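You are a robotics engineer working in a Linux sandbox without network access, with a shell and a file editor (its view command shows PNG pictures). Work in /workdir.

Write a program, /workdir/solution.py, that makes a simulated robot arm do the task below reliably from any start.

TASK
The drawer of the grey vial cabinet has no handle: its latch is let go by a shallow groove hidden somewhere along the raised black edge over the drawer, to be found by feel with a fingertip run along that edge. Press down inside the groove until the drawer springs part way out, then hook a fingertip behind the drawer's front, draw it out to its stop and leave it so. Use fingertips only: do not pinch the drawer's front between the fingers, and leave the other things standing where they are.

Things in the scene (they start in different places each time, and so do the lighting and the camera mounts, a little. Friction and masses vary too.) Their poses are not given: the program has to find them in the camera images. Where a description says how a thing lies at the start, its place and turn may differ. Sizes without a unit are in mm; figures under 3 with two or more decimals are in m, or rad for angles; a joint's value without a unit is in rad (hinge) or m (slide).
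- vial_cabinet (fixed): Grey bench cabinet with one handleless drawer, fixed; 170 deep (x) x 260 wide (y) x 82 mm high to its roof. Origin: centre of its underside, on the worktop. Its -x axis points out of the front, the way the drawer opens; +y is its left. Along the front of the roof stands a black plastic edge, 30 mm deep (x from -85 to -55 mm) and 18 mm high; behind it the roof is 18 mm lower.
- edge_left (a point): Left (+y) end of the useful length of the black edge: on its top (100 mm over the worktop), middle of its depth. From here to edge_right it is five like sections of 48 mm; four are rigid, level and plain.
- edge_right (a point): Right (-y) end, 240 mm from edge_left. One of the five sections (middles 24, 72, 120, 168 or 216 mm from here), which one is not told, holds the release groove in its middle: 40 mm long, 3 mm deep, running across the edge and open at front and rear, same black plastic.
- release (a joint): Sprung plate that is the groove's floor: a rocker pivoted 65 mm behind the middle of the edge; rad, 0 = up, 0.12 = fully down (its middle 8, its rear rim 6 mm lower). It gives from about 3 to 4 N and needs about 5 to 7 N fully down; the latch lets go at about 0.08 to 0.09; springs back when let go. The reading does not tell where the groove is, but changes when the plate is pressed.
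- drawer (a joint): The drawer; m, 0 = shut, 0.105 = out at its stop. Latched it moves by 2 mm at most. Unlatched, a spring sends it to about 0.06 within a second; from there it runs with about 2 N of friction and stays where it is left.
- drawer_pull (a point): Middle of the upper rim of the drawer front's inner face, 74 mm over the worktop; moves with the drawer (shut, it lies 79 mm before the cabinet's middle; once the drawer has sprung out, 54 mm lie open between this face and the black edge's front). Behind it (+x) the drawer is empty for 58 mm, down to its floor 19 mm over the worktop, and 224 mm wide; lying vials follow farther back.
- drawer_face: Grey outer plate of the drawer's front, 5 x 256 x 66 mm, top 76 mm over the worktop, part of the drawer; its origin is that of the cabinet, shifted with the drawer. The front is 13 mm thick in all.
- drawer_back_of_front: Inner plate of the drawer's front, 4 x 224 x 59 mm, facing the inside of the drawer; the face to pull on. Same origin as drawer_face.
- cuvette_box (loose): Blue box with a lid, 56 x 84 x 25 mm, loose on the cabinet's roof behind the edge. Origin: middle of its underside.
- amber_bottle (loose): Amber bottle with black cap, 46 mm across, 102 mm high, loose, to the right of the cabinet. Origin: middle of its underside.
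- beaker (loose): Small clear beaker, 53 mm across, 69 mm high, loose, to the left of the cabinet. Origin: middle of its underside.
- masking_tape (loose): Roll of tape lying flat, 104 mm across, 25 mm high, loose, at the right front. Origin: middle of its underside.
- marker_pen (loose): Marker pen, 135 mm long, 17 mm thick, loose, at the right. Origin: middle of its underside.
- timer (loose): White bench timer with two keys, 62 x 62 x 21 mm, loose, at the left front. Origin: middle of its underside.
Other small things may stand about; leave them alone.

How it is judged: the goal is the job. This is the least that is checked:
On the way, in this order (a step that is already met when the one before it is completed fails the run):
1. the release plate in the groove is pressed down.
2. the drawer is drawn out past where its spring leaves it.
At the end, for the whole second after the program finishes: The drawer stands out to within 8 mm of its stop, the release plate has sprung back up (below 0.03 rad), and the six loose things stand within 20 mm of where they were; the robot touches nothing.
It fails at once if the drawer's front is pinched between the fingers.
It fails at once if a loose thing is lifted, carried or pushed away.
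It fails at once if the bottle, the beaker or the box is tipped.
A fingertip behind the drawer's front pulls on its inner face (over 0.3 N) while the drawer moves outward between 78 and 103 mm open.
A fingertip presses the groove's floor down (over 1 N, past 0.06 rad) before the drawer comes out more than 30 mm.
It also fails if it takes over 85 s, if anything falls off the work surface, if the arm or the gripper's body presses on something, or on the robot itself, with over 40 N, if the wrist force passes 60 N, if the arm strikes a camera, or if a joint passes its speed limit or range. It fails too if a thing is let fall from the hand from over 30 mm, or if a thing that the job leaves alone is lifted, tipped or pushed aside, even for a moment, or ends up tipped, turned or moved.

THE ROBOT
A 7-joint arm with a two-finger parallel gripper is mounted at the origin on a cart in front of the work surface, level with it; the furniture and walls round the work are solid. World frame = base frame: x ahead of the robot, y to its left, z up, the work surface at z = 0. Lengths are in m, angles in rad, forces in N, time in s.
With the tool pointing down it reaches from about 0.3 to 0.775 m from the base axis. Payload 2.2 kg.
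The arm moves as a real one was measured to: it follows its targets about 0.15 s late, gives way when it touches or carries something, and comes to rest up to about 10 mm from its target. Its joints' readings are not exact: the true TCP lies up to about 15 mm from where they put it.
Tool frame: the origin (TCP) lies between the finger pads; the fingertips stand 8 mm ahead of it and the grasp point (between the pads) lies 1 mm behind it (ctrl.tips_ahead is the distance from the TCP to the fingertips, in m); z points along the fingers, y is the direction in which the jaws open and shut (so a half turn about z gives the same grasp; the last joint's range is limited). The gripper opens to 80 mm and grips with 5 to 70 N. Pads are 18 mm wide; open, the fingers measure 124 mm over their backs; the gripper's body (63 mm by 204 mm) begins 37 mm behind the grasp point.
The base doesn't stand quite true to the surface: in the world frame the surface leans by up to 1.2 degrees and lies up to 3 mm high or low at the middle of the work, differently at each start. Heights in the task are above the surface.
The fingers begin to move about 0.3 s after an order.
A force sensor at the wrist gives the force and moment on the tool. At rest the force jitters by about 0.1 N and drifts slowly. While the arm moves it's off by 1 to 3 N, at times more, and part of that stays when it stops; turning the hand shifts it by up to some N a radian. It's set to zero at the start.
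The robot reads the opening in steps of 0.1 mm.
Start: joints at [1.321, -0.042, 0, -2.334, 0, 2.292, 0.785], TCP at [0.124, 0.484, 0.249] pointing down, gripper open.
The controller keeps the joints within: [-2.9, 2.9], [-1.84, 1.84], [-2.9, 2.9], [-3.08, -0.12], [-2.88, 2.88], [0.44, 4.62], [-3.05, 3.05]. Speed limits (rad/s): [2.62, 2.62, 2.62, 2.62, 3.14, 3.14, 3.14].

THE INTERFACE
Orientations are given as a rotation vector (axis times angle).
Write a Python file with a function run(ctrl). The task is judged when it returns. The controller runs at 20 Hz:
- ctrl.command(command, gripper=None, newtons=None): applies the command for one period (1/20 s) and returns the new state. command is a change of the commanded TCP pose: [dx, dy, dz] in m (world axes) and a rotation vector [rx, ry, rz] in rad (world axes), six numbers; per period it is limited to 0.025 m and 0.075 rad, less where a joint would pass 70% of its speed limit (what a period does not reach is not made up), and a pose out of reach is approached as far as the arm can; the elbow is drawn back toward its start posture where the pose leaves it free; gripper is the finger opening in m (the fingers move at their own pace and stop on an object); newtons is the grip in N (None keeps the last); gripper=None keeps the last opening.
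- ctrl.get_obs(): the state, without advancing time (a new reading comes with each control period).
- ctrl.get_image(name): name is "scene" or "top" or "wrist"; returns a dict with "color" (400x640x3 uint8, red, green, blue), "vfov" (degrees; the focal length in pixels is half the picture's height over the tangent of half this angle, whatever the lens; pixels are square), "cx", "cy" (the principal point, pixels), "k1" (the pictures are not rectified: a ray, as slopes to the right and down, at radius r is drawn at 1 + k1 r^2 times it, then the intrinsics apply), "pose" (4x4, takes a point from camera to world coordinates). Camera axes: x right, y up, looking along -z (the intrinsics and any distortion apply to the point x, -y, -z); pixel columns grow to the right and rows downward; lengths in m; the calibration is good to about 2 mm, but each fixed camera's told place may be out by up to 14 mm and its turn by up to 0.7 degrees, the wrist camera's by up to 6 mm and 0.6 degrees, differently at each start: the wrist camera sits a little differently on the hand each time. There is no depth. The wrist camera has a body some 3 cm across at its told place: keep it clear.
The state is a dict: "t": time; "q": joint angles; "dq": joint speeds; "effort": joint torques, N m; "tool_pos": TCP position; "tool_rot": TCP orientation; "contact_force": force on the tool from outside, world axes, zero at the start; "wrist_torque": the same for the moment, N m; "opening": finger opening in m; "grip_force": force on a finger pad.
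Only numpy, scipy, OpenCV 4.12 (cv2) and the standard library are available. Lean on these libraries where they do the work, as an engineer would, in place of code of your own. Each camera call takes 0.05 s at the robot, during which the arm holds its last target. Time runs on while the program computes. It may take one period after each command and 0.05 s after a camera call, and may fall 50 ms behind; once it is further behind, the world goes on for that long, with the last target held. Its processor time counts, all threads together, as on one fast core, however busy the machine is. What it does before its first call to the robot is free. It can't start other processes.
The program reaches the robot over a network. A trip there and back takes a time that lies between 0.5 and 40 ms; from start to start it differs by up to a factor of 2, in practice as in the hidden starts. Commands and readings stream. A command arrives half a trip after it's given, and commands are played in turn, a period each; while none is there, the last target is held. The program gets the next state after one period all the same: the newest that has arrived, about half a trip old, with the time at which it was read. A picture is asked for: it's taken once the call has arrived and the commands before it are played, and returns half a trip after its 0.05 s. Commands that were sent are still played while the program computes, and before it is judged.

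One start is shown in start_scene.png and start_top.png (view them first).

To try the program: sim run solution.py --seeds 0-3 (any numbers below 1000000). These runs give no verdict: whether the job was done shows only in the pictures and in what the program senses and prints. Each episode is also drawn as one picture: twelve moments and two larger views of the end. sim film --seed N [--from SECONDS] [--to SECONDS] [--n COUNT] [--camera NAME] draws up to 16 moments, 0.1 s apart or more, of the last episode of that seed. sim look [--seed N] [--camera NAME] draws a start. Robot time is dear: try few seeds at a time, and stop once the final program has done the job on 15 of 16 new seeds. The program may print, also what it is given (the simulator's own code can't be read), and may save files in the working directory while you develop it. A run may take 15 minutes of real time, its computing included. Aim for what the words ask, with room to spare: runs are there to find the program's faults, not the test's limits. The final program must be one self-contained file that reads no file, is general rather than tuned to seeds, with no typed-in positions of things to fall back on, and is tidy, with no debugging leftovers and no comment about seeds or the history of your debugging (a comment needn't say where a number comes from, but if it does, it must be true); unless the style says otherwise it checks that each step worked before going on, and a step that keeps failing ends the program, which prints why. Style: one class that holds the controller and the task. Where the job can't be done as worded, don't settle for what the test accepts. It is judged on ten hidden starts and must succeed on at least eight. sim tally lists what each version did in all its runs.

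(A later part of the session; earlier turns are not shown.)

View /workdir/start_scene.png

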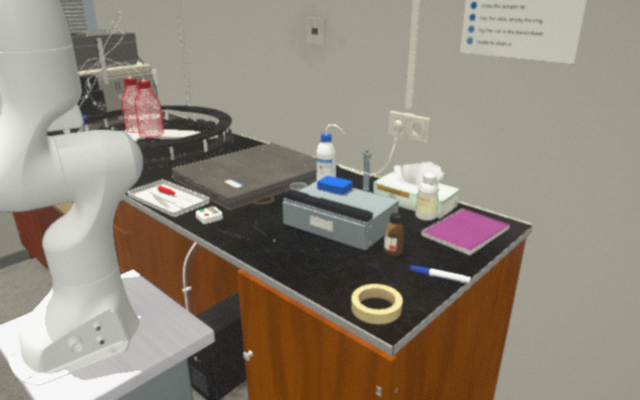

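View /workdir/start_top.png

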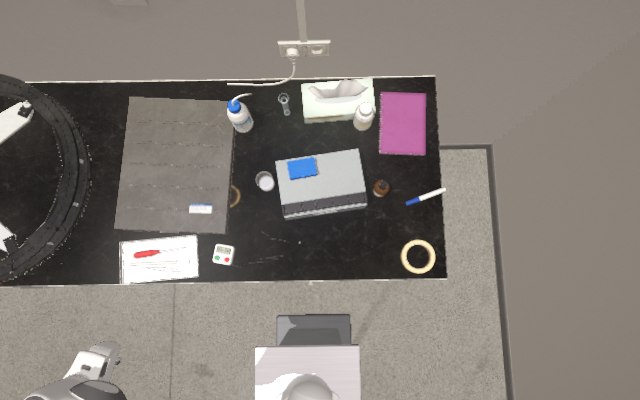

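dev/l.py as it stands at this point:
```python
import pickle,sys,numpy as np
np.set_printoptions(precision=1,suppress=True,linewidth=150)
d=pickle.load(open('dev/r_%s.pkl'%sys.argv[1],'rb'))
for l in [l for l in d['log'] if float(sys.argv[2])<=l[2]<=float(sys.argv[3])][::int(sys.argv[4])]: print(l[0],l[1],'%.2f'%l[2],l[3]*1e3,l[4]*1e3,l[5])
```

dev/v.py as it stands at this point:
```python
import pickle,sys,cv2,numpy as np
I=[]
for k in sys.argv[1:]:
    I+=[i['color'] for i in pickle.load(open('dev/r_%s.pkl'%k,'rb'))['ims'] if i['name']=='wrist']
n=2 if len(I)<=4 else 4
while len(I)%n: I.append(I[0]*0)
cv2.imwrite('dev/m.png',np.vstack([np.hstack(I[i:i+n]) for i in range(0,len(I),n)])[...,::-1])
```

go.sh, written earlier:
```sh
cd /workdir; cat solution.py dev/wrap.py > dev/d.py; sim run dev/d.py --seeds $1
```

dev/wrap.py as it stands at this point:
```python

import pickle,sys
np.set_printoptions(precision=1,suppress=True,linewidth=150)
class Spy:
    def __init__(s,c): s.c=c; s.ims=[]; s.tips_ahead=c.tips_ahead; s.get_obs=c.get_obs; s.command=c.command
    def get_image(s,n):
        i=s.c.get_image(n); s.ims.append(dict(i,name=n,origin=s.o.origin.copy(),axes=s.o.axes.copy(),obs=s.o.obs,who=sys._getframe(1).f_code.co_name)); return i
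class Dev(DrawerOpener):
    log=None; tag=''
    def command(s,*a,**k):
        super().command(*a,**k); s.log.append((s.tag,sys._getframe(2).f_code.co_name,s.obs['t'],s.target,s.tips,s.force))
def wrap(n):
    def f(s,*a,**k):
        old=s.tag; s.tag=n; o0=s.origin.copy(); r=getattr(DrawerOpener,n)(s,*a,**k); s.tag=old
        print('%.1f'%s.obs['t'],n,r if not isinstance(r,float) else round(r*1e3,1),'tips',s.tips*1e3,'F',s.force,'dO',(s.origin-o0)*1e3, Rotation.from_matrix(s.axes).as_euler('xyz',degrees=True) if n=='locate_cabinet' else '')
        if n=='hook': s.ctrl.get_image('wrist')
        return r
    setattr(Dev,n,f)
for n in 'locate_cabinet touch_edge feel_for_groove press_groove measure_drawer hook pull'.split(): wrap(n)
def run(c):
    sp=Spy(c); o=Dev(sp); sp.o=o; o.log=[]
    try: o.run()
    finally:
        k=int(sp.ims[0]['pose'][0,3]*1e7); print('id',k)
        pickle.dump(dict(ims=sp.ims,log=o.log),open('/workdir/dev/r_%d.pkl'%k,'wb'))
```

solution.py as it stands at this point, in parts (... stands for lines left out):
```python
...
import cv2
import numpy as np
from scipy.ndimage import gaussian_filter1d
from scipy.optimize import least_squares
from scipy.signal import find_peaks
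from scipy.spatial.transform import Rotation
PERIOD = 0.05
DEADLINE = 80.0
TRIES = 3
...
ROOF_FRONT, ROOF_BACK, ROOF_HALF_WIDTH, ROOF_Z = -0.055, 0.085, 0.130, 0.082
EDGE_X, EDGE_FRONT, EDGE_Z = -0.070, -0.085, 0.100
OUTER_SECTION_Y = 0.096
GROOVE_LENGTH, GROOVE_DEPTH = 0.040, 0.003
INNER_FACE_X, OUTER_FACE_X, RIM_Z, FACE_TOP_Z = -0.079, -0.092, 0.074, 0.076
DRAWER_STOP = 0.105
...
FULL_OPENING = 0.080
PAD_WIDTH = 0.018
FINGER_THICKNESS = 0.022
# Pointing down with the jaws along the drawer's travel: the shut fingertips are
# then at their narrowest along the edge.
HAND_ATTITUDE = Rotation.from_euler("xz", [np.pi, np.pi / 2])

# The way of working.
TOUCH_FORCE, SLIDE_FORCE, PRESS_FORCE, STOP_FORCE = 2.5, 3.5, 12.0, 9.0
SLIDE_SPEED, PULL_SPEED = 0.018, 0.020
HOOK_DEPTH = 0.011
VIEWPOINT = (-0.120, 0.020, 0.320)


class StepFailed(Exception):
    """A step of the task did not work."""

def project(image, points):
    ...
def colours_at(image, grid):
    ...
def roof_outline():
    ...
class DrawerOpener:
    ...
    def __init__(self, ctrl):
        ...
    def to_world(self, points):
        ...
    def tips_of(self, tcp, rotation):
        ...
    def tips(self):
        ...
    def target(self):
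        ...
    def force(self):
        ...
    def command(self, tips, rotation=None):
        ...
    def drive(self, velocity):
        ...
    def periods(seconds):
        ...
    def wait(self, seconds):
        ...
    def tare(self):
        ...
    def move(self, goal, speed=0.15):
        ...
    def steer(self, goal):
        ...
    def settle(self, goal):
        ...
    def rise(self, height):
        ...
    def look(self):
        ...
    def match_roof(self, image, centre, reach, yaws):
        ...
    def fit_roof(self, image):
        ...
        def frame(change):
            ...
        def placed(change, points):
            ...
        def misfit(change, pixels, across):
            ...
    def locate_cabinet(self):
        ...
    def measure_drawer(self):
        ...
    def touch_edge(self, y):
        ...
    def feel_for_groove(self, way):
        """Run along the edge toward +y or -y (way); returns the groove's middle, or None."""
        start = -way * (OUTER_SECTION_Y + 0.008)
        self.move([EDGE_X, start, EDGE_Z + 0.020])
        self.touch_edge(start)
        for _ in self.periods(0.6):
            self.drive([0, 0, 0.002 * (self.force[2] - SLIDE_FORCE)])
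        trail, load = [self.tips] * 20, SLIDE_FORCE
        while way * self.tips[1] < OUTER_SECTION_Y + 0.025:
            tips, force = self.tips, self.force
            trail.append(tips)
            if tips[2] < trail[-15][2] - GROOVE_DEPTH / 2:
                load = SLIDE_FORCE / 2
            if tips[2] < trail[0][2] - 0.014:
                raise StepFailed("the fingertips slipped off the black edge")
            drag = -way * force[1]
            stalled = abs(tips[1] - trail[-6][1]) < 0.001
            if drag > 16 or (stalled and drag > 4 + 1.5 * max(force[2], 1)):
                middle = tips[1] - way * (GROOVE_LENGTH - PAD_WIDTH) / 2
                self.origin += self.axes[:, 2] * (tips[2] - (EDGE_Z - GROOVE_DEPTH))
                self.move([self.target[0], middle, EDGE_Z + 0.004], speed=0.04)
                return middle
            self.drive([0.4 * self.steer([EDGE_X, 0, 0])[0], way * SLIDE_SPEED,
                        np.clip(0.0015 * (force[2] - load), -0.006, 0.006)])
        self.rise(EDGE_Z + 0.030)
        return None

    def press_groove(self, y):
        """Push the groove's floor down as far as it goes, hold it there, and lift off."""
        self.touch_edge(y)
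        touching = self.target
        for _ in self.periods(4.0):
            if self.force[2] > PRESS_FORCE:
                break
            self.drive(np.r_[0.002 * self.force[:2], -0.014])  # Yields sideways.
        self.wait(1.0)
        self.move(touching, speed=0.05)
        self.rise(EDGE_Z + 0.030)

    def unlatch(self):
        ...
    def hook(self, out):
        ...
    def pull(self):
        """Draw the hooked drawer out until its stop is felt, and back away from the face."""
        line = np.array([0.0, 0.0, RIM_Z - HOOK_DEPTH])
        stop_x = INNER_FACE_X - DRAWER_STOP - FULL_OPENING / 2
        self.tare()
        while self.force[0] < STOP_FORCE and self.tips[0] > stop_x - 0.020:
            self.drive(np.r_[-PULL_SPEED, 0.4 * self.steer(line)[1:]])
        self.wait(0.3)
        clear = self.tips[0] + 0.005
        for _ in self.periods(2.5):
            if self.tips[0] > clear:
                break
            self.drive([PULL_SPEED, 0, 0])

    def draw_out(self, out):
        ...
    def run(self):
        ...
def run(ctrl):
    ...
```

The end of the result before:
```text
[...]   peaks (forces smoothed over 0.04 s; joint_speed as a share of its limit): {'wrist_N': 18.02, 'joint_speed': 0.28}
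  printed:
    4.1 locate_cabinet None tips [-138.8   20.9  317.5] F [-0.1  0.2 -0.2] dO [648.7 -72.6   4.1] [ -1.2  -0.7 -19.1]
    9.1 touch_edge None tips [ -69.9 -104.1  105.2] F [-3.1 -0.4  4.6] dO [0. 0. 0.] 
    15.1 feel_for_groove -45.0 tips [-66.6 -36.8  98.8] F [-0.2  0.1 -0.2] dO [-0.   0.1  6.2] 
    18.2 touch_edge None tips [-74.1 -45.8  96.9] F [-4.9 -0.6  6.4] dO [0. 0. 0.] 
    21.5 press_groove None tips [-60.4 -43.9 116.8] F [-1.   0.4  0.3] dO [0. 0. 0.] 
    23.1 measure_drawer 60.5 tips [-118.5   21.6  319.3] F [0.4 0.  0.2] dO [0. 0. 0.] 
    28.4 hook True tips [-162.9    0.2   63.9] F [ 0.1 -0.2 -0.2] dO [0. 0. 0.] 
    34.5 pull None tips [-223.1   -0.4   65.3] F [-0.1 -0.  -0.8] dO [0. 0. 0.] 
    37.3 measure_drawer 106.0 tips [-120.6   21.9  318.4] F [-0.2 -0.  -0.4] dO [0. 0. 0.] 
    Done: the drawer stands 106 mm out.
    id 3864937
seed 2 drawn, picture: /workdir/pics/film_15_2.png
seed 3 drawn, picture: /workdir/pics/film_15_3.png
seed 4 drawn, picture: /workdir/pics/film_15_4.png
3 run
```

```bash
cd /workdir; python3 dev/l.py 3548923 9.5 28 5; python3 dev/l.py 3548923 34 42 5;  python3 dev/l.py 3463400 22 26 3; python3 dev/v.py 3548923 3463400 3864937
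```

View /workdir/dev/m.png

View /workdir/pics/film_15_3.png

```text
touch_edge touch_edge 9.54 [ -63.6 -106.7   95.1] [ -70.  -104.1   99.6] [ 0.1 -0.2 -0.3]
feel_for_groove feel_for_groove 9.79 [ -63.6 -106.6   94.1] [ -69.9 -104.1   99.4] [-1.9  0.1  4.4]
feel_for_groove feel_for_groove 10.04 [ -63.6 -106.6   94.9] [ -69.8 -104.1   99.4] [-3.3  0.3  6. ]
feel_for_groove feel_for_groove 10.29 [ -63.6 -105.7   96.2] [ -69.8 -104.1   99.4] [-4.5  0.2  6.7]
feel_for_groove feel_for_groove 10.54 [ -63.6 -101.2   97.6] [ -69.8 -104.    99.4] [-5.4 -2.1  7. ]
feel_for_groove feel_for_groove 10.79 [-63.7 -96.7  98.1] [ -69.2 -100.5   99.7] [-0.1 -0.5 -0.1]
feel_for_groove feel_for_groove 11.04 [-63.9 -92.2  96.8] [-68.8 -92.7  99.8] [0.1 0.  0.1]
feel_for_groove feel_for_groove 11.29 [-64.1 -87.7  95.6] [-68.8 -90.2  99.6] [-0.2 -1.   1.3]
feel_for_groove feel_for_groove 11.54 [-64.4 -83.2  94.9] [-68.7 -87.5  99.6] [ 0.1 -2.3  2. ]
feel_for_groove feel_for_groove 11.79 [-64.6 -78.7  94.3] [-68.6 -84.3  99.7] [ 0.  -2.6  2.9]
feel_for_groove feel_for_groove 12.04 [-64.9 -74.2  94.1] [-68.5 -80.9  99.7] [ 0.1 -3.2  2.9]
feel_for_groove feel_for_groove 12.29 [-65.2 -69.7  93.9] [-68.4 -76.9  99.7] [ 0.2 -3.8  3.3]
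feel_for_groove feel_for_groove 12.54 [-65.5 -65.2  94. ] [-68.4 -73.2  99.7] [ 0.1 -4.3  3.7]
feel_for_groove feel_for_groove 12.79 [-65.9 -60.7  94.2] [-68.4 -69.4  99.8] [ 0.2 -4.4  4.5]
feel_for_groove feel_for_groove 13.04 [-66.2 -56.2  94.6] [-68.4 -65.8  99.8] [ 0.  -5.1  4.9]
feel_for_groove feel_for_groove 13.29 [-66.5 -51.7  95.2] [-68.4 -61.8  99.9] [ 0.2 -5.1  5.2]
feel_for_groove feel_for_groove 13.54 [-66.9 -47.2  95.8] [-68.4 -57.6  99.9] [-0.  -5.4  5.2]
feel_for_groove feel_for_groove 13.79 [-67.2 -42.7  96.3] [-68.5 -52.6 100. ] [ 0.4 -5.6  4.9]
feel_for_groove feel_for_groove 14.04 [-67.4 -38.2  96.8] [-68.7 -47.8 100.1] [ 0.2 -5.   4.7]
feel_for_groove feel_for_groove 14.29 [-67.7 -33.7  97.2] [-68.9 -42.9 100.2] [ 0.5 -4.5  3.9]
feel_for_groove feel_for_groove 14.54 [-67.9 -29.2  97.4] [-69.1 -38.  100.3] [-0.2 -4.7  3.9]
feel_for_groove feel_for_groove 14.79 [-68.1 -24.7  97.7] [-69.4 -33.2 100.3] [-0.  -4.2  4. ]
feel_for_groove feel_for_groove 15.04 [-68.1 -20.2  97.8] [-69.7 -28.2 100.4] [ 0.1 -4.1  3.7]
feel_for_groove feel_for_groove 15.29 [-68.2 -15.7  97.8] [-70.1 -23.3 100.5] [ 0.1 -3.5  3.5]
feel_for_groove feel_for_groove 15.54 [-68.1 -11.2  97.8] [-70.5 -18.5 100.6] [ 0.  -3.2  2.8]
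feel_for_groove feel_for_groove 15.79 [-68.   -6.7  97.6] [-70.9 -13.5 100.7] [ 0.2 -2.5  2.9]
feel_for_groove feel_for_groove 16.04 [-67.8  -2.2  97.2] [-71.4  -8.3 100.8] [ 0.3 -2.4  2.3]
feel_for_groove feel_for_groove 16.29 [-67.4   2.3  96.7] [-72.   -3.3 100.9] [ 0.5 -1.6  1.4]
feel_for_groove feel_for_groove 16.54 [-67.    6.8  95.9] [-72.3   1.3 101. ] [-0.1 -2.5  1.9]
feel_for_groove feel_for_groove 16.79 [-66.6  11.3  95.5] [-72.    4.4 101. ] [-0.5 -3.2  2.6]
feel_for_groove feel_for_groove 17.04 [-66.2  15.8  95.3] [-71.4   8.4 101.1] [-0.3 -3.2  3.1]
feel_for_groove feel_for_groove 17.29 [-66.   20.3  95.1] [-70.8  12.5 101.2] [-0.3 -3.3  3.3]
feel_for_groove feel_for_groove 17.54 [-65.9  24.8  95. ] [-70.4  16.7 101.2] [-0.1 -3.4  3.5]
feel_for_groove feel_for_groove 17.79 [-65.8  29.3  95.1] [-70.   21.  101.3] [-0.4 -4.1  3.5]
feel_for_groove feel_for_groove 18.04 [-65.8  33.8  95.2] [-69.7  25.4 101.4] [-0.3 -4.5  3.9]
feel_for_groove feel_for_groove 18.29 [-65.9  38.3  95.3] [-69.5  29.8 101.5] [ 0.1 -3.7  4. ]
feel_for_groove feel_for_groove 18.54 [-66.   42.8  95.3] [-69.4  34.3 101.5] [-0.1 -3.7  3.3]
feel_for_groove feel_for_groove 18.79 [-66.2  47.3  95.4] [-69.3  38.9 101.6] [ 0.2 -3.3  4. ]
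feel_for_groove feel_for_groove 19.04 [-66.3  51.8  95.3] [-69.4  43.9 101.3] [ 0.  -3.1  2.5]
feel_for_groove feel_for_groove 19.29 [-66.3  56.3  94.8] [-70.8  51.2  98.6] [-0.5 -1.2  1.4]
feel_for_groove feel_for_groove 19.54 [-66.1  60.8  94.6] [-70.3  55.   98.7] [-0.  -1.3  1.3]
feel_for_groove feel_for_groove 19.79 [-66.1  65.3  94.5] [-69.9  59.5  98.7] [-0.3 -2.   2. ]
feel_for_groove feel_for_groove 20.04 [-66.2  69.8  94.6] [-69.6  63.7  98.8] [-0.2 -2.1  2.1]
feel_for_groove feel_for_groove 20.29 [-66.3  74.3  94.6] [-69.4  68.2  98.9] [-0.3 -7.1  2.6]
feel_for_groove feel_for_groove 20.54 [-66.4  78.8  95.1] [-69.4  68.2  98.9] [-1. -7.  3.]
feel_for_groove feel_for_groove 20.79 [-66.4  80.1  94.1] [-69.4  68.5  97. ] [ -1.2 -10.1   2.8]
feel_for_groove feel_for_groove 21.04 [-66.4  68.   99.4] [-69.3  68.2  97. ] [-2.8 -6.   3.4]
feel_for_groove feel_for_groove 21.29 [-66.4  57.7 103.8] [-68.2  67.   97.7] [-0.2  1.1  0. ]
touch_edge settle 21.54 [-66.4  57.4 104. ] [-64.5  59.9  99.1] [-0.  -0.2 -0.2]
touch_edge settle 21.79 [-69.2  56.2 106.4] [-64.4  59.9  99.4] [-0.2  0.1 -0.2]
touch_edge settle 22.04 [-72.1  54.9 108.3] [-64.   60.  101.6] [ 0.1 -0.  -0. ]
touch_edge settle 22.29 [-74.6  53.7 109.2] [-66.9  59.2 103. ] [-0.   0.1 -0. ]
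touch_edge tare 22.54 [-75.5  53.1 109.4] [-69.6  58.1 104. ] [-0.  -0.3 -0.1]
touch_edge tare 22.79 [-75.5  53.1 109.4] [-70.5  57.6 104.3] [-0.1 -0.2 -0. ]
touch_edge touch_edge 23.04 [-75.2  53.  106.9] [-70.8  57.5 104.1] [-0.2  0.3 -0.2]
touch_edge touch_edge 23.29 [-74.6  53.  104.4] [-72.   57.1 103.1] [-0.2  0.2  0.3]
touch_edge touch_edge 23.54 [-73.4  53.2 101.9] [-72.7  56.8 102.5] [-0.1  0.3  0.2]
touch_edge touch_edge 23.79 [-72.   53.6  99.4] [-73.1  56.7 102.2] [-0.1  0.4  0.4]
touch_edge touch_edge 24.04 [-70.4  54.   96.9] [-73.6  56.5 100.9] [-0.1  0.  -0.1]
touch_edge touch_edge 24.29 [-68.4  54.5  94.4] [-74.6  56.3  98.3] [-0.3  0.4  0. ]
press_groove press_groove 24.54 [-66.8  54.9  91.7] [-73.9  56.5  96.8] [-5.4 -0.8  6. ]
press_groove press_groove 24.79 [-69.   54.6  88.2] [-73.9  56.5  96.7] [-4.5 -0.6  6.2]
press_groove press_groove 25.04 [-71.2  54.4  84.7] [-74.1  56.4  96.3] [-4.   0.4  8.2]
press_groove press_groove 25.29 [-73.   54.9  81.2] [-75.3  56.3  94.9] [-3.9  1.8  8.7]
press_groove press_groove 25.54 [-75.1  55.6  77.7] [-78.2  56.3  91.5] [-4.5  1.2  8.8]
press_groove press_groove 25.79 [-76.   55.8  76.3] [-79.4  56.4  89.9] [-5.4  0.4 14.2]
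press_groove press_groove 26.04 [-76.   55.8  76.3] [-79.4  56.4  89.9] [-5.2  0.4 14.1]
press_groove press_groove 26.29 [-76.   55.8  76.3] [-79.4  56.4  89.9] [-5.1  0.4 14.2]
press_groove press_groove 26.54 [-76.   55.8  76.3] [-79.4  56.4  89.9] [-5.2  0.3 14. ]
press_groove press_groove 26.79 [-74.1  55.6  79.7] [-79.4  56.4  89.9] [-5.2  0.3 14.1]
press_groove press_groove 27.04 [-67.5  55.   90.9] [-78.9  56.5  90.4] [-9.  -0.8 11.6]
press_groove rise 27.29 [-66.6  54.9  97.2] [-72.9  56.6  97.2] [-1.1  0.1  0.3]
press_groove rise 27.54 [-66.6  54.9 117.9] [-68.2  57.6 100.6] [-0.2  0.4 -0.5]
press_groove rise 27.79 [-66.6  54.9 130. ] [-61.9  59.  117. ] [ 0.7 -0.3 -0.1]
hook hook 34.02 [-156.9   -1.1   66.6] [-163.4   -0.2   74.9] [ 0.  -0.3 -0.1]
hook hook 34.27 [-157.    -1.    62.1] [-163.3   -0.2   68. ] [ 0.7 -0.  -0. ]
hook hook 34.52 [-157.2   -1.    60.3] [-162.9   -0.1   64.2] [ 0.3  0.  -0. ]
pull tare 34.86 [-157.2   -0.9   60. ] [-162.9   -0.1   63. ] [ 0.1 -0.1 -0. ]
pull pull 35.11 [-160.2   -0.9   60. ] [-162.8   -0.1   63.1] [0.1 0.1 0. ]
pull pull 35.36 [-165.2   -0.9   60. ] [-163.7   -0.2   62.4] [-0.2  0.4  0.2]
pull pull 35.61 [-170.2   -0.8   60.3] [-167.7   -0.6   59.9] [ 0.1 -0.1  0.2]
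pull pull 35.86 [-175.2   -0.7   61.1] [-171.4   -0.4   57.6] [0.5 0.3 0.6]
pull pull 36.11 [-180.2   -0.7   62.3] [-175.    -0.2   55.8] [-0.3  0.7 -0.3]
pull pull 36.36 [-185.2   -0.6   63.7] [-179.5   -0.2   57. ] [ 0.1 -0.   0.3]
pull pull 36.61 [-190.2   -0.6   64.8] [-184.5   -0.3   58.7] [ 0.4 -0.  -0.1]
pull pull 36.86 [-195.2   -0.5   65.6] [-189.3   -0.4   59.3] [ 0.8  0.2 -0.6]
pull pull 37.11 [-200.2   -0.4   66.3] [-194.1   -0.5   59.9] [ 1.6  0.1 -0.8]
pull pull 37.36 [-205.2   -0.3   66.8] [-198.9   -0.5   60.4] [ 1.   0.9 -0.4]
pull pull 37.61 [-210.2   -0.2   67.3] [-203.7   -0.6   60.9] [ 1.3  0.2 -0.8]
pull pull 37.86 [-215.2   -0.1   67.7] [-208.5   -0.6   61.2] [ 1.4 -0.1 -1. ]
pull pull 38.11 [-220.2    0.1   68.1] [-213.3   -0.7   61.4] [ 1.8 -0.2 -1.5]
pull pull 38.36 [-225.2    0.2   68.4] [-218.2   -0.7   61.6] [ 2.   0.5 -1.2]
pull pull 38.61 [-230.2    0.3   68.6] [-223.1   -0.7   61.6] [ 2.   0.3 -2.1]
pull pull 38.86 [-235.2    0.5   68.9] [-227.9   -0.8   61.7] [ 1.9  0.1 -2.4]
pull pull 39.11 [-240.2    0.6   69.2] [-228.9   -0.7   61.5] [ 7.  -0.2 -5.1]
pull pull 39.36 [-244.2    0.7   69.4] [-229.4   -0.6   61.2] [10.7 -0.6 -6.9]
pull pull 39.61 [-244.2    0.7   69.4] [-229.6   -0.5   61.1] [12.  -0.4 -8.4]
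pull pull 39.86 [-239.2    0.7   69.4] [-229.5   -0.5   61.1] [11.2 -0.5 -8.3]
pull pull 40.11 [-234.2    0.7   69.4] [-229.4   -0.5   61.1] [ 7.9 -1.  -6.6]
pull pull 40.36 [-229.2    0.7   69.4] [-228.7   -0.3   61.8] [ 2.3 -0.4 -2.4]
pull pull 40.61 [-224.2    0.7   69.4] [-226.7    0.    64.5] [ 0.  -0.1 -0. ]
 rise 40.86 [-221.2    0.7   70.6] [-222.4    0.8   66.7] [ 0.5 -0.4  0.3]
 rise 41.11 [-221.2    0.7   83.2] [-219.7    1.4   68.2] [-0.1 -0.  -0.3]
 rise 41.36 [-221.2    0.7  104.7] [-216.6    1.8   80.3] [ 0.   0.1 -0.6]
 rise 41.61 [-221.2    0.7  126.2] [-214.3    2.   104.9] [ 0.5 -0.2  0.3]
 rise 41.86 [-221.2    0.7  138.8] [-214.2    1.8  126. ] [-0.7  0.1 -0.3]
touch_edge touch_edge 22.01 [-68.3   1.6  95.3] [-74.1   4.6  99.7] [ 0.2  0.2 -0. ]
touch_edge touch_edge 22.16 [-67.1   1.7  93.8] [-74.7   4.5  98.4] [ 0.1 -0.2 -0.4]
touch_edge touch_edge 22.31 [-65.7   1.9  92.3] [-74.    4.6  97.4] [-0.2  0.1  0.2]
press_groove press_groove 22.46 [-65.6   1.9  90.6] [-73.2   4.7  96.6] [-6.5 -0.2  8.1]
press_groove press_groove 22.61 [-67.5   1.8  88.5] [-73.2   4.7  96.6] [-6.1 -0.6  7.8]
press_groove press_groove 22.76 [-69.2   1.7  86.4] [-73.3   4.7  96.5] [-4.4 -0.2  8. ]
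press_groove press_groove 22.91 [-70.3   1.6  84.3] [-73.4   4.7  96.4] [-2.7 -0.   8.3]
press_groove press_groove 23.06 [-71.1   1.6  82.2] [-73.8   4.7  95.9] [-2.9  0.7  8.2]
press_groove press_groove 23.21 [-72.2   2.   80.1] [-76.    4.6  93.4] [-4.2  2.3  9.7]
press_groove press_groove 23.36 [-73.4   2.8  78. ] [-77.8   4.6  91.1] [-4.1  1.7  8.9]
press_groove press_groove 23.51 [-74.2   3.1  76.6] [-78.9   4.7  89.4] [-7.2  1.2 15.2]
press_groove press_groove 23.66 [-74.2   3.1  76.6] [-78.9   4.7  89.3] [-7.1  1.1 16.3]
press_groove press_groove 23.81 [-74.2   3.1  76.6] [-78.9   4.8  89.3] [-7.3  1.1 16.3]
press_groove press_groove 23.96 [-74.2   3.1  76.6] [-78.9   4.8  89.3] [-7.2  1.  16.2]
press_groove press_groove 24.11 [-74.2   3.1  76.6] [-78.9   4.7  89.3] [-7.3  1.1 16.3]
press_groove press_groove 24.26 [-74.2   3.1  76.6] [-78.9   4.7  89.3] [-7.2  1.1 16.3]
press_groove press_groove 24.41 [-74.2   3.1  76.6] [-78.9   4.7  89.3] [-7.1  1.2 16.3]
press_groove press_groove 24.56 [-73.3   3.   78. ] [-78.9   4.8  89.3] [-7.1  1.3 16.3]
press_groove press_groove 24.71 [-69.6   2.5  83.9] [-78.9   4.7  89.3] [-7.4  1.1 16.2]
press_groove press_groove 24.86 [-65.8   2.1  89.9] [-78.6   4.8  89.7] [-9.2  1.  11.8]
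press_groove rise 25.01 [-64.9   2.   91.8] [-76.2   4.9  92.7] [-9.9 -0.4 12.7]
press_groove rise 25.16 [-64.9   2.   99.6] [-72.7   4.8  96.8] [ 0.2  0.2 -0.4]
press_groove rise 25.31 [-64.9   2.  113. ] [-68.6   5.1  98.7] [ 0.1 -0.6  0.2]
press_groove rise 25.46 [-64.9   2.  125.1] [-62.7   5.7 103.8] [ 0.3  0.4 -0.1]
press_groove rise 25.61 [-64.9   2.  130. ] [-59.9   5.8 115. ] [0.4 0.  0.2]
measure_drawer look 25.76 [-67.9   2.9 140.4] [-59.8   5.6 125.9] [-0.1  0.6  1. ]
measure_drawer look 25.91 [-76.3   5.7 169.2] [-60.5   5.5 131.4] [ 0.6 -0.4 -0.5]
```

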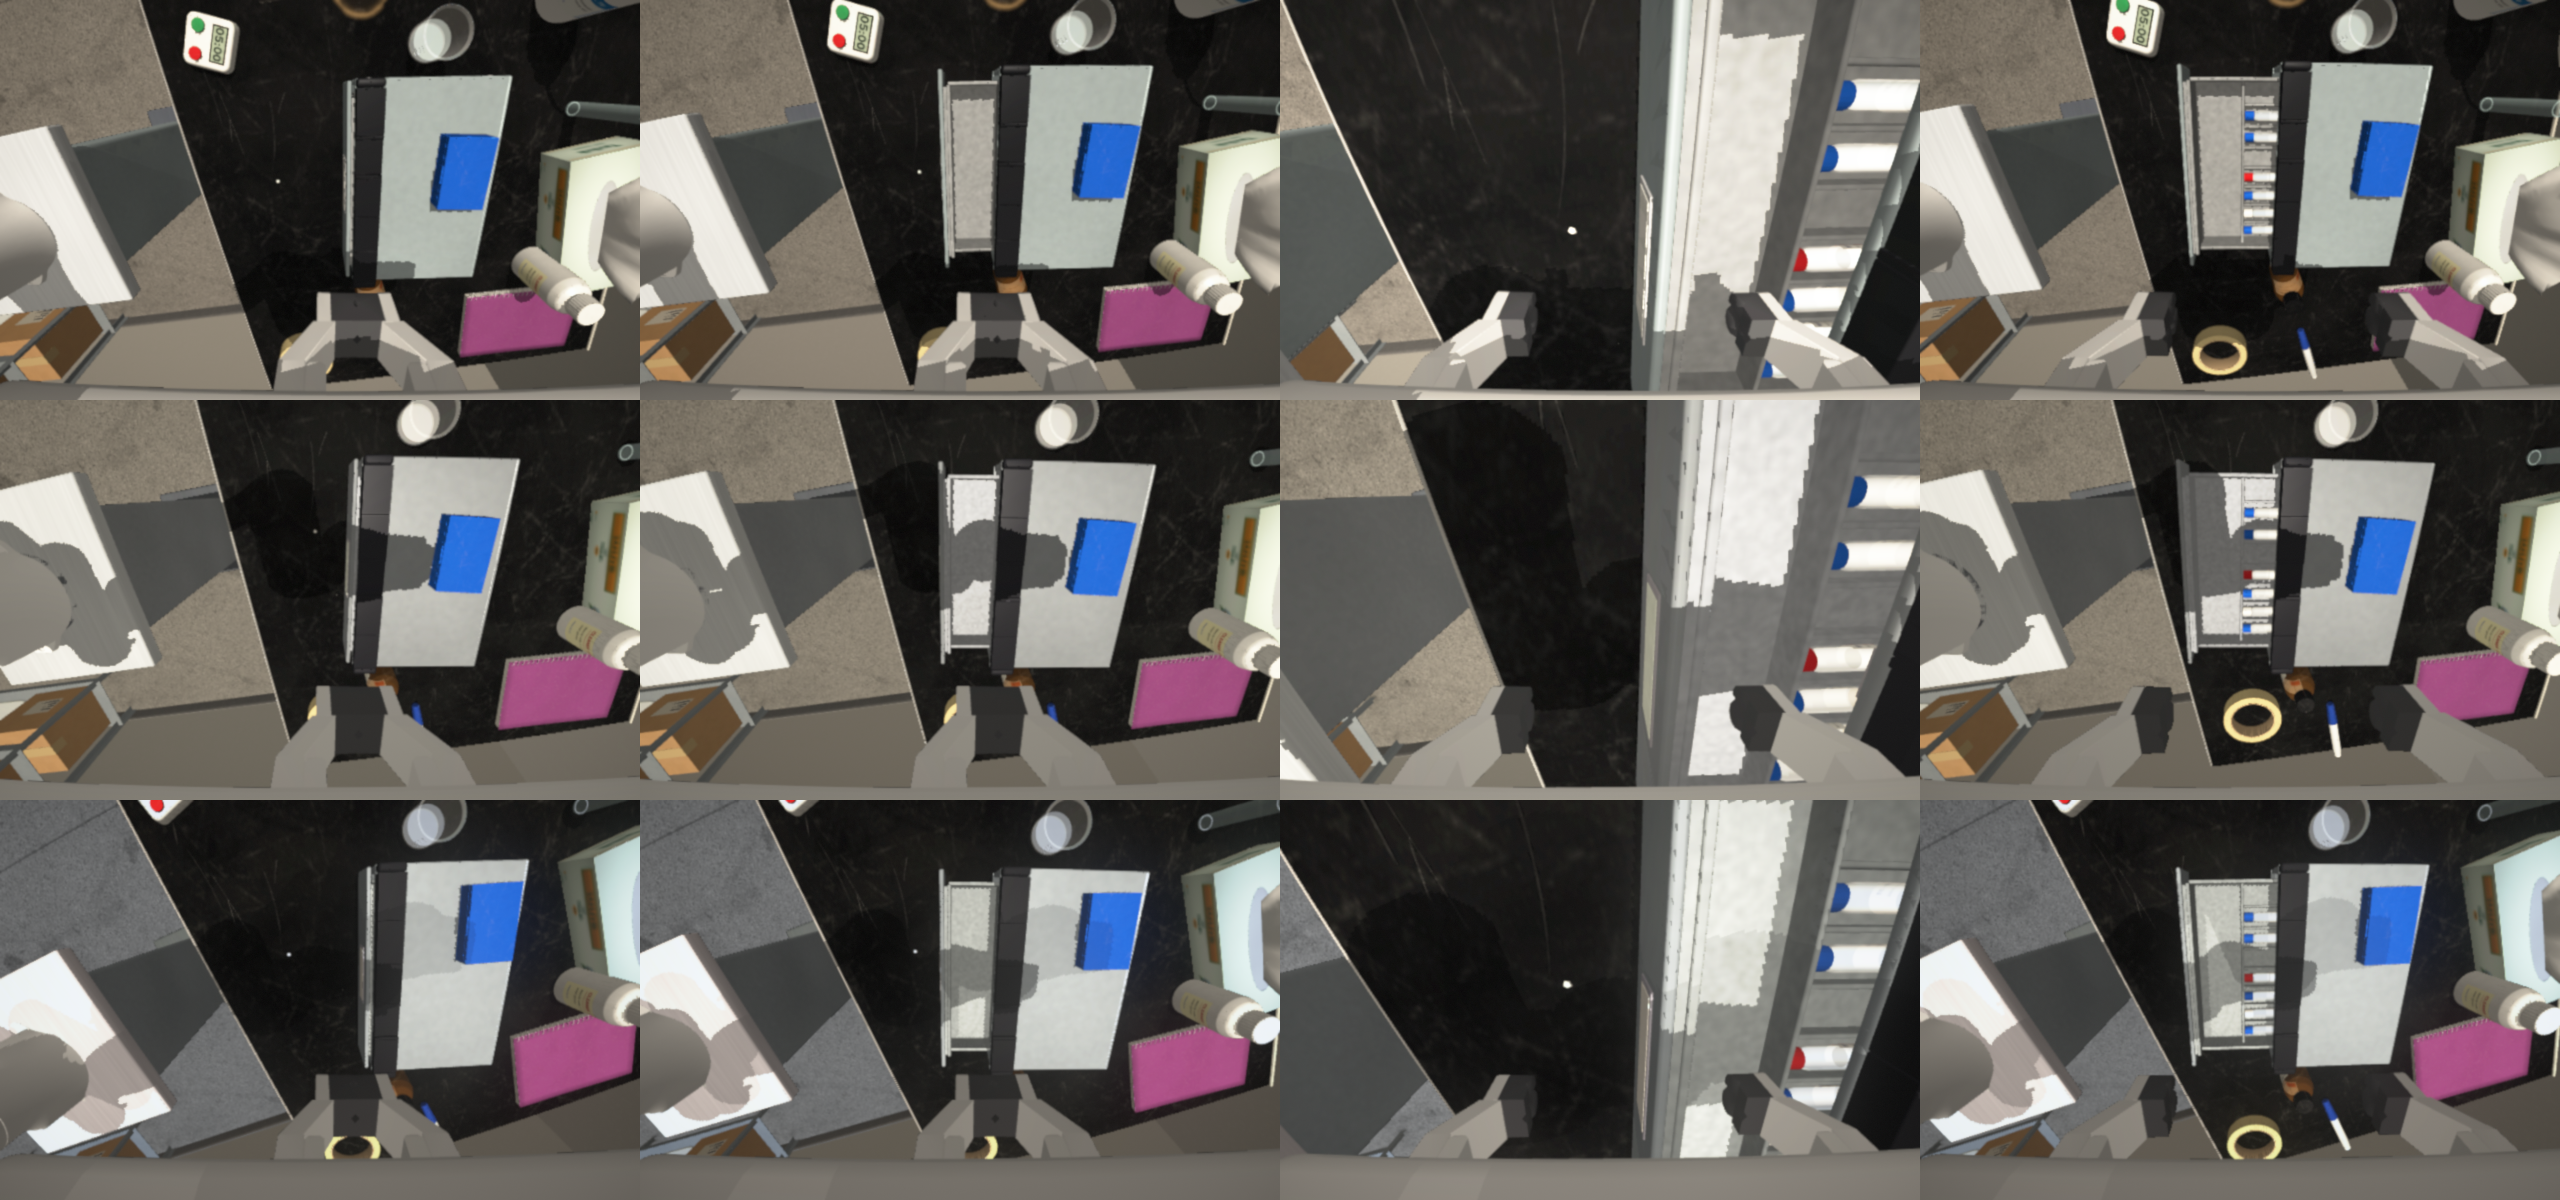

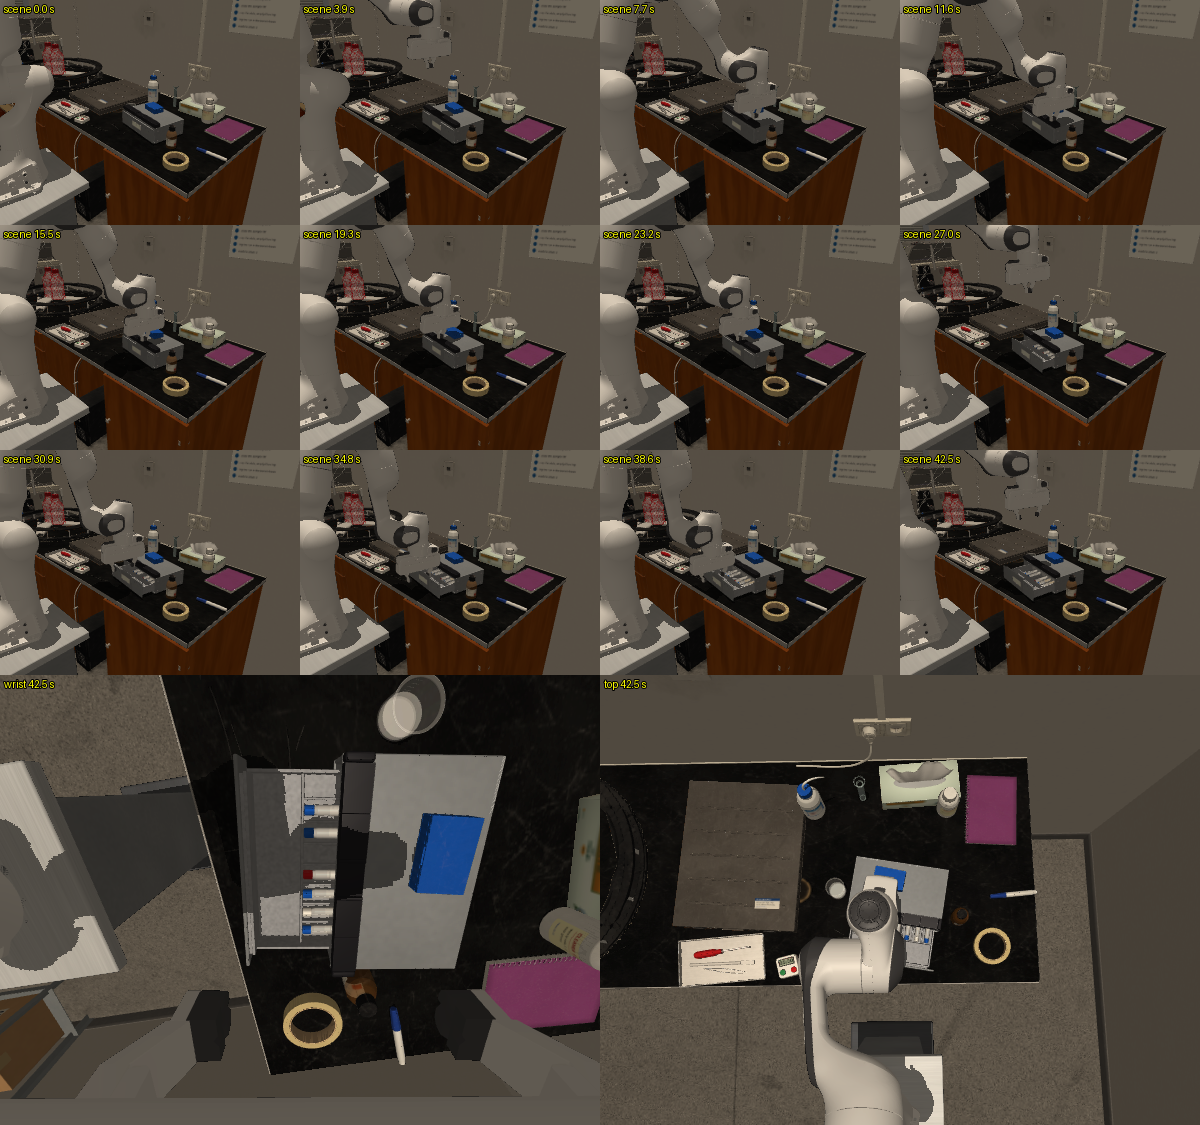

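```bash
cd /workdir; sed -n '1,/^    i=s.index/p' dev/p.py > dev/ph.py; cat dev/ph.py - > dev/p2.py <<'E'
between('        start = -way *','    def press_groove','''        start = -way * (OUTER_SECTION_Y + 0.004)
        self.move([EDGE_X, start, EDGE_Z + 0.022])
        self.touch_edge(start)
        trail = [self.tips] * 20
        load, end = SLIDE_FORCE, OUTER_SECTION_Y + 0.014
        for _ in self.periods(25.0):
            tips, force = self.tips, self.force
            trail.append(tips)
            if tips[2] < trail[0][2] - 0.014:
                raise StepFailed("the fingertips slipped off the black edge")
            if tips[2] < trail[-15][2] - GROOVE_DEPTH / 2:
                # They have dropped: ease off and go on to the groove's far wall.
                load, end = 0.7 * SLIDE_FORCE, OUTER_SECTION_Y + 0.028
            if way * tips[1] > end:
                break
            drag = -way * force[1]
            stalled = abs(tips[1] - trail[-6][1]) < 0.001
            if drag > 16 or (stalled and drag > 4 + 1.5 * max(force[2], 1)):
                # More drag than friction explains is the wall. The floor gives the true height.
                middle = tips[1] - way * (GROOVE_LENGTH - PAD_WIDTH) / 2
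                self.origin += self.axes[:, 2] * (tips[2] - (EDGE_Z - GROOVE_DEPTH))
                self.move([self.target[0], middle, EDGE_Z + 0.004], speed=0.04)
                return middle
            # Slow down when contact is light; lift little while stuck, or the tips would hop.
            pace = np.clip(force[2] / 1.5, 0.25, 1.0)
            lift = np.clip(0.0015 * (force[2] - load), -0.006, 0.001 if stalled else 0.006)
            self.drive([0.4 * self.steer([EDGE_X, 0, 0])[0], way * pace * SLIDE_SPEED, lift])
        self.rise(EDGE_Z + 0.030)
        return None

''')
rep('np.r_[-PULL_SPEED, 0.4 * self.steer(line)[1:]]','np.r_[-PULL_SPEED, self.steer(line)[1:] * [0.4, 1.6]]')
rep('HOOK_DEPTH = 0.011','HOOK_DEPTH = 0.010')
rep('2.5, 3.5, 12.0, 9.0','2.5, 3.5, 12.0, 8.0')
open('solution.py','w').write(s)
E
python3 dev/p2.py
python3 - <<'E'
s=open('/workdir/dev/wrap.py').read()
s=s.replace("print('id',k)","""print('id',k)
        P=[l for l in o.log if l[0]=='pull']; Q=[l for l in o.log if l[0]=='press_groove']; S=[l for l in o.log if l[0]=='feel_for_groove' and l[4][2]<.108]
        if P: print('STAT pull z %.1f..%.1f xmin %.1f | press zmin %.1f Fmax %.1f | slide Fzmax %.1f x %.1f..%.1f'%(min(l[4][2] for l in P)*1e3,max(l[4][2] for l in P if l[5][0]>1)*1e3,min(l[4][0] for l in P)*1e3,min(l[4][2] for l in Q)*1e3,max(l[5][2] for l in Q),max(l[5][2] for l in S),min(l[4][0] for l in S)*1e3,max(l[4][0] for l in S)*1e3))""")
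open('/workdir/dev/wrap.py','w').write(s)
E
sh dev/go.sh 0 | grep -v -e hook -e press_groove -e ' pull N';  sh dev/go.sh 5-9 | grep -v -e hook -e press_groove -e ' pull N'
```

```text
seed 0: ran (47.29 s, 0.28 s of it while the program computed)
  peaks (forces smoothed over 0.04 s; joint_speed as a share of its limit): {'wrist_N': 14.47, 'joint_speed': 0.29}
  printed:
    4.1 locate_cabinet None tips [-113.3   29.2  309.2] F [-0.2 -0.  -0.1] dO [665.  -15.3  11.7] [-0.2 -0.9 -5.7]
    9.8 touch_edge None tips [ -70.  -100.1   98.3] F [-3.  -0.1  6.4] dO [0. 0. 0.] 
    23.8 feel_for_groove 104.8 tips [-66.9 112.9  98.3] F [-0.3  0.4  0.3] dO [-0.   0.   1.6] 
    26.9 touch_edge None tips [-74.2 103.7  96.8] F [-5.3 -1.2  5.5] dO [0. 0. 0.] 
    31.9 measure_drawer 60.5 tips [-117.2   22.5  318.5] F [-0.   0.4  0.3] dO [0. 0. 0.] 
    45.9 measure_drawer 105.5 tips [-119.9   19.2  318.3] F [-0.3 -0.1 -0.1] dO [0. 0. 0.] 
    Done: the drawer stands 106 mm out.
    id 3771720
    STAT pull z 58.7..66.0 xmin -227.5 | press zmin 89.6 Fmax 13.4 | slide Fzmax 6.5 x -75.1..-66.5
seed 0 drawn, picture: /workdir/pics/film_16_0.png
1 run
seed 5: ran (40.97 s, 0.28 s of it while the program computed)
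  peaks (forces smoothed over 0.04 s; joint_speed as a share of its limit): {'wrist_N': 16.48, 'joint_speed': 0.28}
  printed:
    4.5 locate_cabinet None tips [-127.1   26.   316.5] F [0.  0.1 0.2] dO [703.8 -63.8   4. ] [ 0.3 -0.9  0.8]
    9.5 touch_edge None tips [-69.8 100.  105. ] F [-1.5  0.   2.9] dO [0. 0. 0.] 
    17.6 feel_for_groove -0.5 tips [-65.1  -2.1  99.9] F [ 0.1 -0.3  0.5] dO [-0.1 -0.   3.5] 
    20.7 touch_edge None tips [-74.6   0.   97.2] F [-3.2 -0.   4.2] dO [0. 0. 0.] 
    25.6 measure_drawer 61.5 tips [-117.    21.6  318.6] F [-0.1  0.2  0.1] dO [0. 0. 0.] 
    39.6 measure_drawer 105.5 tips [-120.1   22.   318.5] F [-0.1  0.   0.4] dO [0. 0. 0.] 
    Done: the drawer stands 106 mm out.
    id 3478557
    STAT pull z 58.7..65.7 xmin -227.2 | press zmin 89.9 Fmax 14.9 | slide Fzmax 5.6 x -72.0..-65.1
seed 6: ran (44.79 s, 0.28 s of it while the program computed)
  peaks (forces smoothed over 0.04 s; joint_speed as a share of its limit): {'wrist_N': 14.58, 'joint_speed': 0.29}
  printed:
    4.3 locate_cabinet None tips [-128.2   15.4  307.6] F [-0.2  0.2  0.2] dO [704.1 -45.   12.5] [ -1.1  -0.5 -14. ]
    10.4 touch_edge None tips [ -69.9 -100.    95.6] F [-1.6 -0.1  2.9] dO [0. 0. 0.] 
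    21.1 feel_for_groove 53.2 tips [-67.6  61.6  98. ] F [0.8 0.1 0.5] dO [ 0.  -0.  -1.2] 
    24.2 touch_edge None tips [-74.5  51.8  96.7] F [-3.8 -0.9  4.7] dO [0. 0. 0.] 
    29.1 measure_drawer 60.5 tips [-118.    24.1  318.6] F [ 0.3 -0.1 -0.3] dO [0. 0. 0.] 
    43.4 measure_drawer 106.0 tips [-120.7   22.2  318.5] F [0.3 0.  0.1] dO [0. 0. 0.] 
    Done: the drawer stands 106 mm out.
    id 3716709
    STAT pull z 58.7..64.0 xmin -229.1 | press zmin 89.7 Fmax 14.0 | slide Fzmax 4.7 x -71.0..-67.6
seed 7: ran (38.91 s, 0.28 s of it while the program computed)
  peaks (forces smoothed over 0.04 s; joint_speed as a share of its limit): {'wrist_N': 16.37, 'joint_speed': 0.26}
  printed:
    4.0 locate_cabinet None tips [-117.4   28.4  310.9] F [-0.  -0.1 -0.2] dO [647.8 -37.   11.6] [  0.3  -1.7 -25.8]
    9.9 touch_edge None tips [ -69.9 -100.1   97.9] F [-3.  -1.   4.5] dO [0. 0. 0.] 
    15.4 feel_for_groove -43.7 tips [-67.3 -35.4  97.7] F [ 0.1  0.5 -0. ] dO [ 0.  -0.  -1.2] 
    18.6 touch_edge None tips [-73.5 -45.1  96.8] F [-5.1 -1.5  5.5] dO [0. 0. 0.] 
    23.5 measure_drawer 60.5 tips [-118.9   21.9  319.1] F [-0.  -0.3 -0.1] dO [0. 0. 0.] 
    37.5 measure_drawer 106.0 tips [-121.7   22.5  318.5] F [-0.2 -0.2 -0. ] dO [0. 0. 0.] 
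    Done: the drawer stands 106 mm out.
    id 3530123
    STAT pull z 59.0..65.5 xmin -228.6 | press zmin 89.9 Fmax 15.2 | slide Fzmax 5.0 x -71.0..-67.3
seed 8: ran (35.58 s, 0.27 s of it while the program computed)
  peaks (forces smoothed over 0.04 s; joint_speed as a share of its limit): {'wrist_N': 16.21, 'joint_speed': 0.26}
  printed:
    4.4 locate_cabinet None tips [-117.3   21.4  312.5] F [ 0.2  0.3 -0.1] dO [694.6 -46.4   8.4] [-1.2 -0.9  7.1]
    10.0 touch_edge None tips [-70.  100.   98.4] F [-2.5  0.   3.7] dO [0. 0. 0.] 
    12.3 feel_for_groove 101.8 tips [-65.1  99.4 100.2] F [0.2 0.  0.5] dO [-0.   0.   1.2] 
    15.4 touch_edge None tips [-74.  101.8  97.3] F [-2.8  0.2  4. ] dO [0. 0. 0.] 
    20.3 measure_drawer 60.5 tips [-116.4   23.1  319.3] F [-0.1  0.1 -0.1] dO [0. 0. 0.] 
    34.2 measure_drawer 105.0 tips [-120.2   21.4  318.5] F [-0.  -0.1  0. ] dO [0. 0. 0.] 
    Done: the drawer stands 105 mm out.
    id 3557780
    STAT pull z 58.7..64.4 xmin -223.8 | press zmin 89.6 Fmax 14.6 | slide Fzmax 5.1 x -69.9..-65.1
seed 9: ran (43.68 s, 0.26 s of it while the program computed)
  peaks (forces smoothed over 0.04 s; joint_speed as a share of its limit): {'wrist_N': 14.22, 'joint_speed': 0.29}
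  printed:
    4.4 locate_cabinet None tips [-110.9   30.4  312.8] F [-0.2  0.4 -0.2] dO [706.  -42.5   6.1] [-0.7  0.  13.1]
    9.8 touch_edge None tips [-70.  100.  100.7] F [-2.7  0.5  6.6] dO [0. 0. 0.] 
    20.3 feel_for_groove -45.8 tips [-66.4 -49.2  97.6] F [ 0.7  0.3 -0.3] dO [-0.  0.  0.] 
    23.3 touch_edge None tips [-74.5 -44.   96.8] F [-2.8  1.5  3.6] dO [0. 0. 0.] 
    28.2 measure_drawer 60.5 tips [-116.3   21.7  318.4] F [-0.  -0.  -0.1] dO [0. 0. 0.] 
    42.3 measure_drawer 105.5 tips [-119.7   22.2  318.4] F [0.4 0.3 0.2] dO [0. 0. 0.] 
    Done: the drawer stands 106 mm out.
    id 3688712
    STAT pull z 58.7..63.8 xmin -227.5 | press zmin 89.6 Fmax 13.5 | slide Fzmax 4.4 x -71.0..-66.4
seed 5 drawn, picture: /workdir/pics/film_21_5.png
seed 6 drawn, picture: /workdir/pics/film_21_6.png
seed 7 drawn, picture: /workdir/pics/film_21_7.png
seed 8 drawn, picture: /workdir/pics/film_21_8.png
seed 9 drawn, picture: /workdir/pics/film_21_9.png
5 run
```

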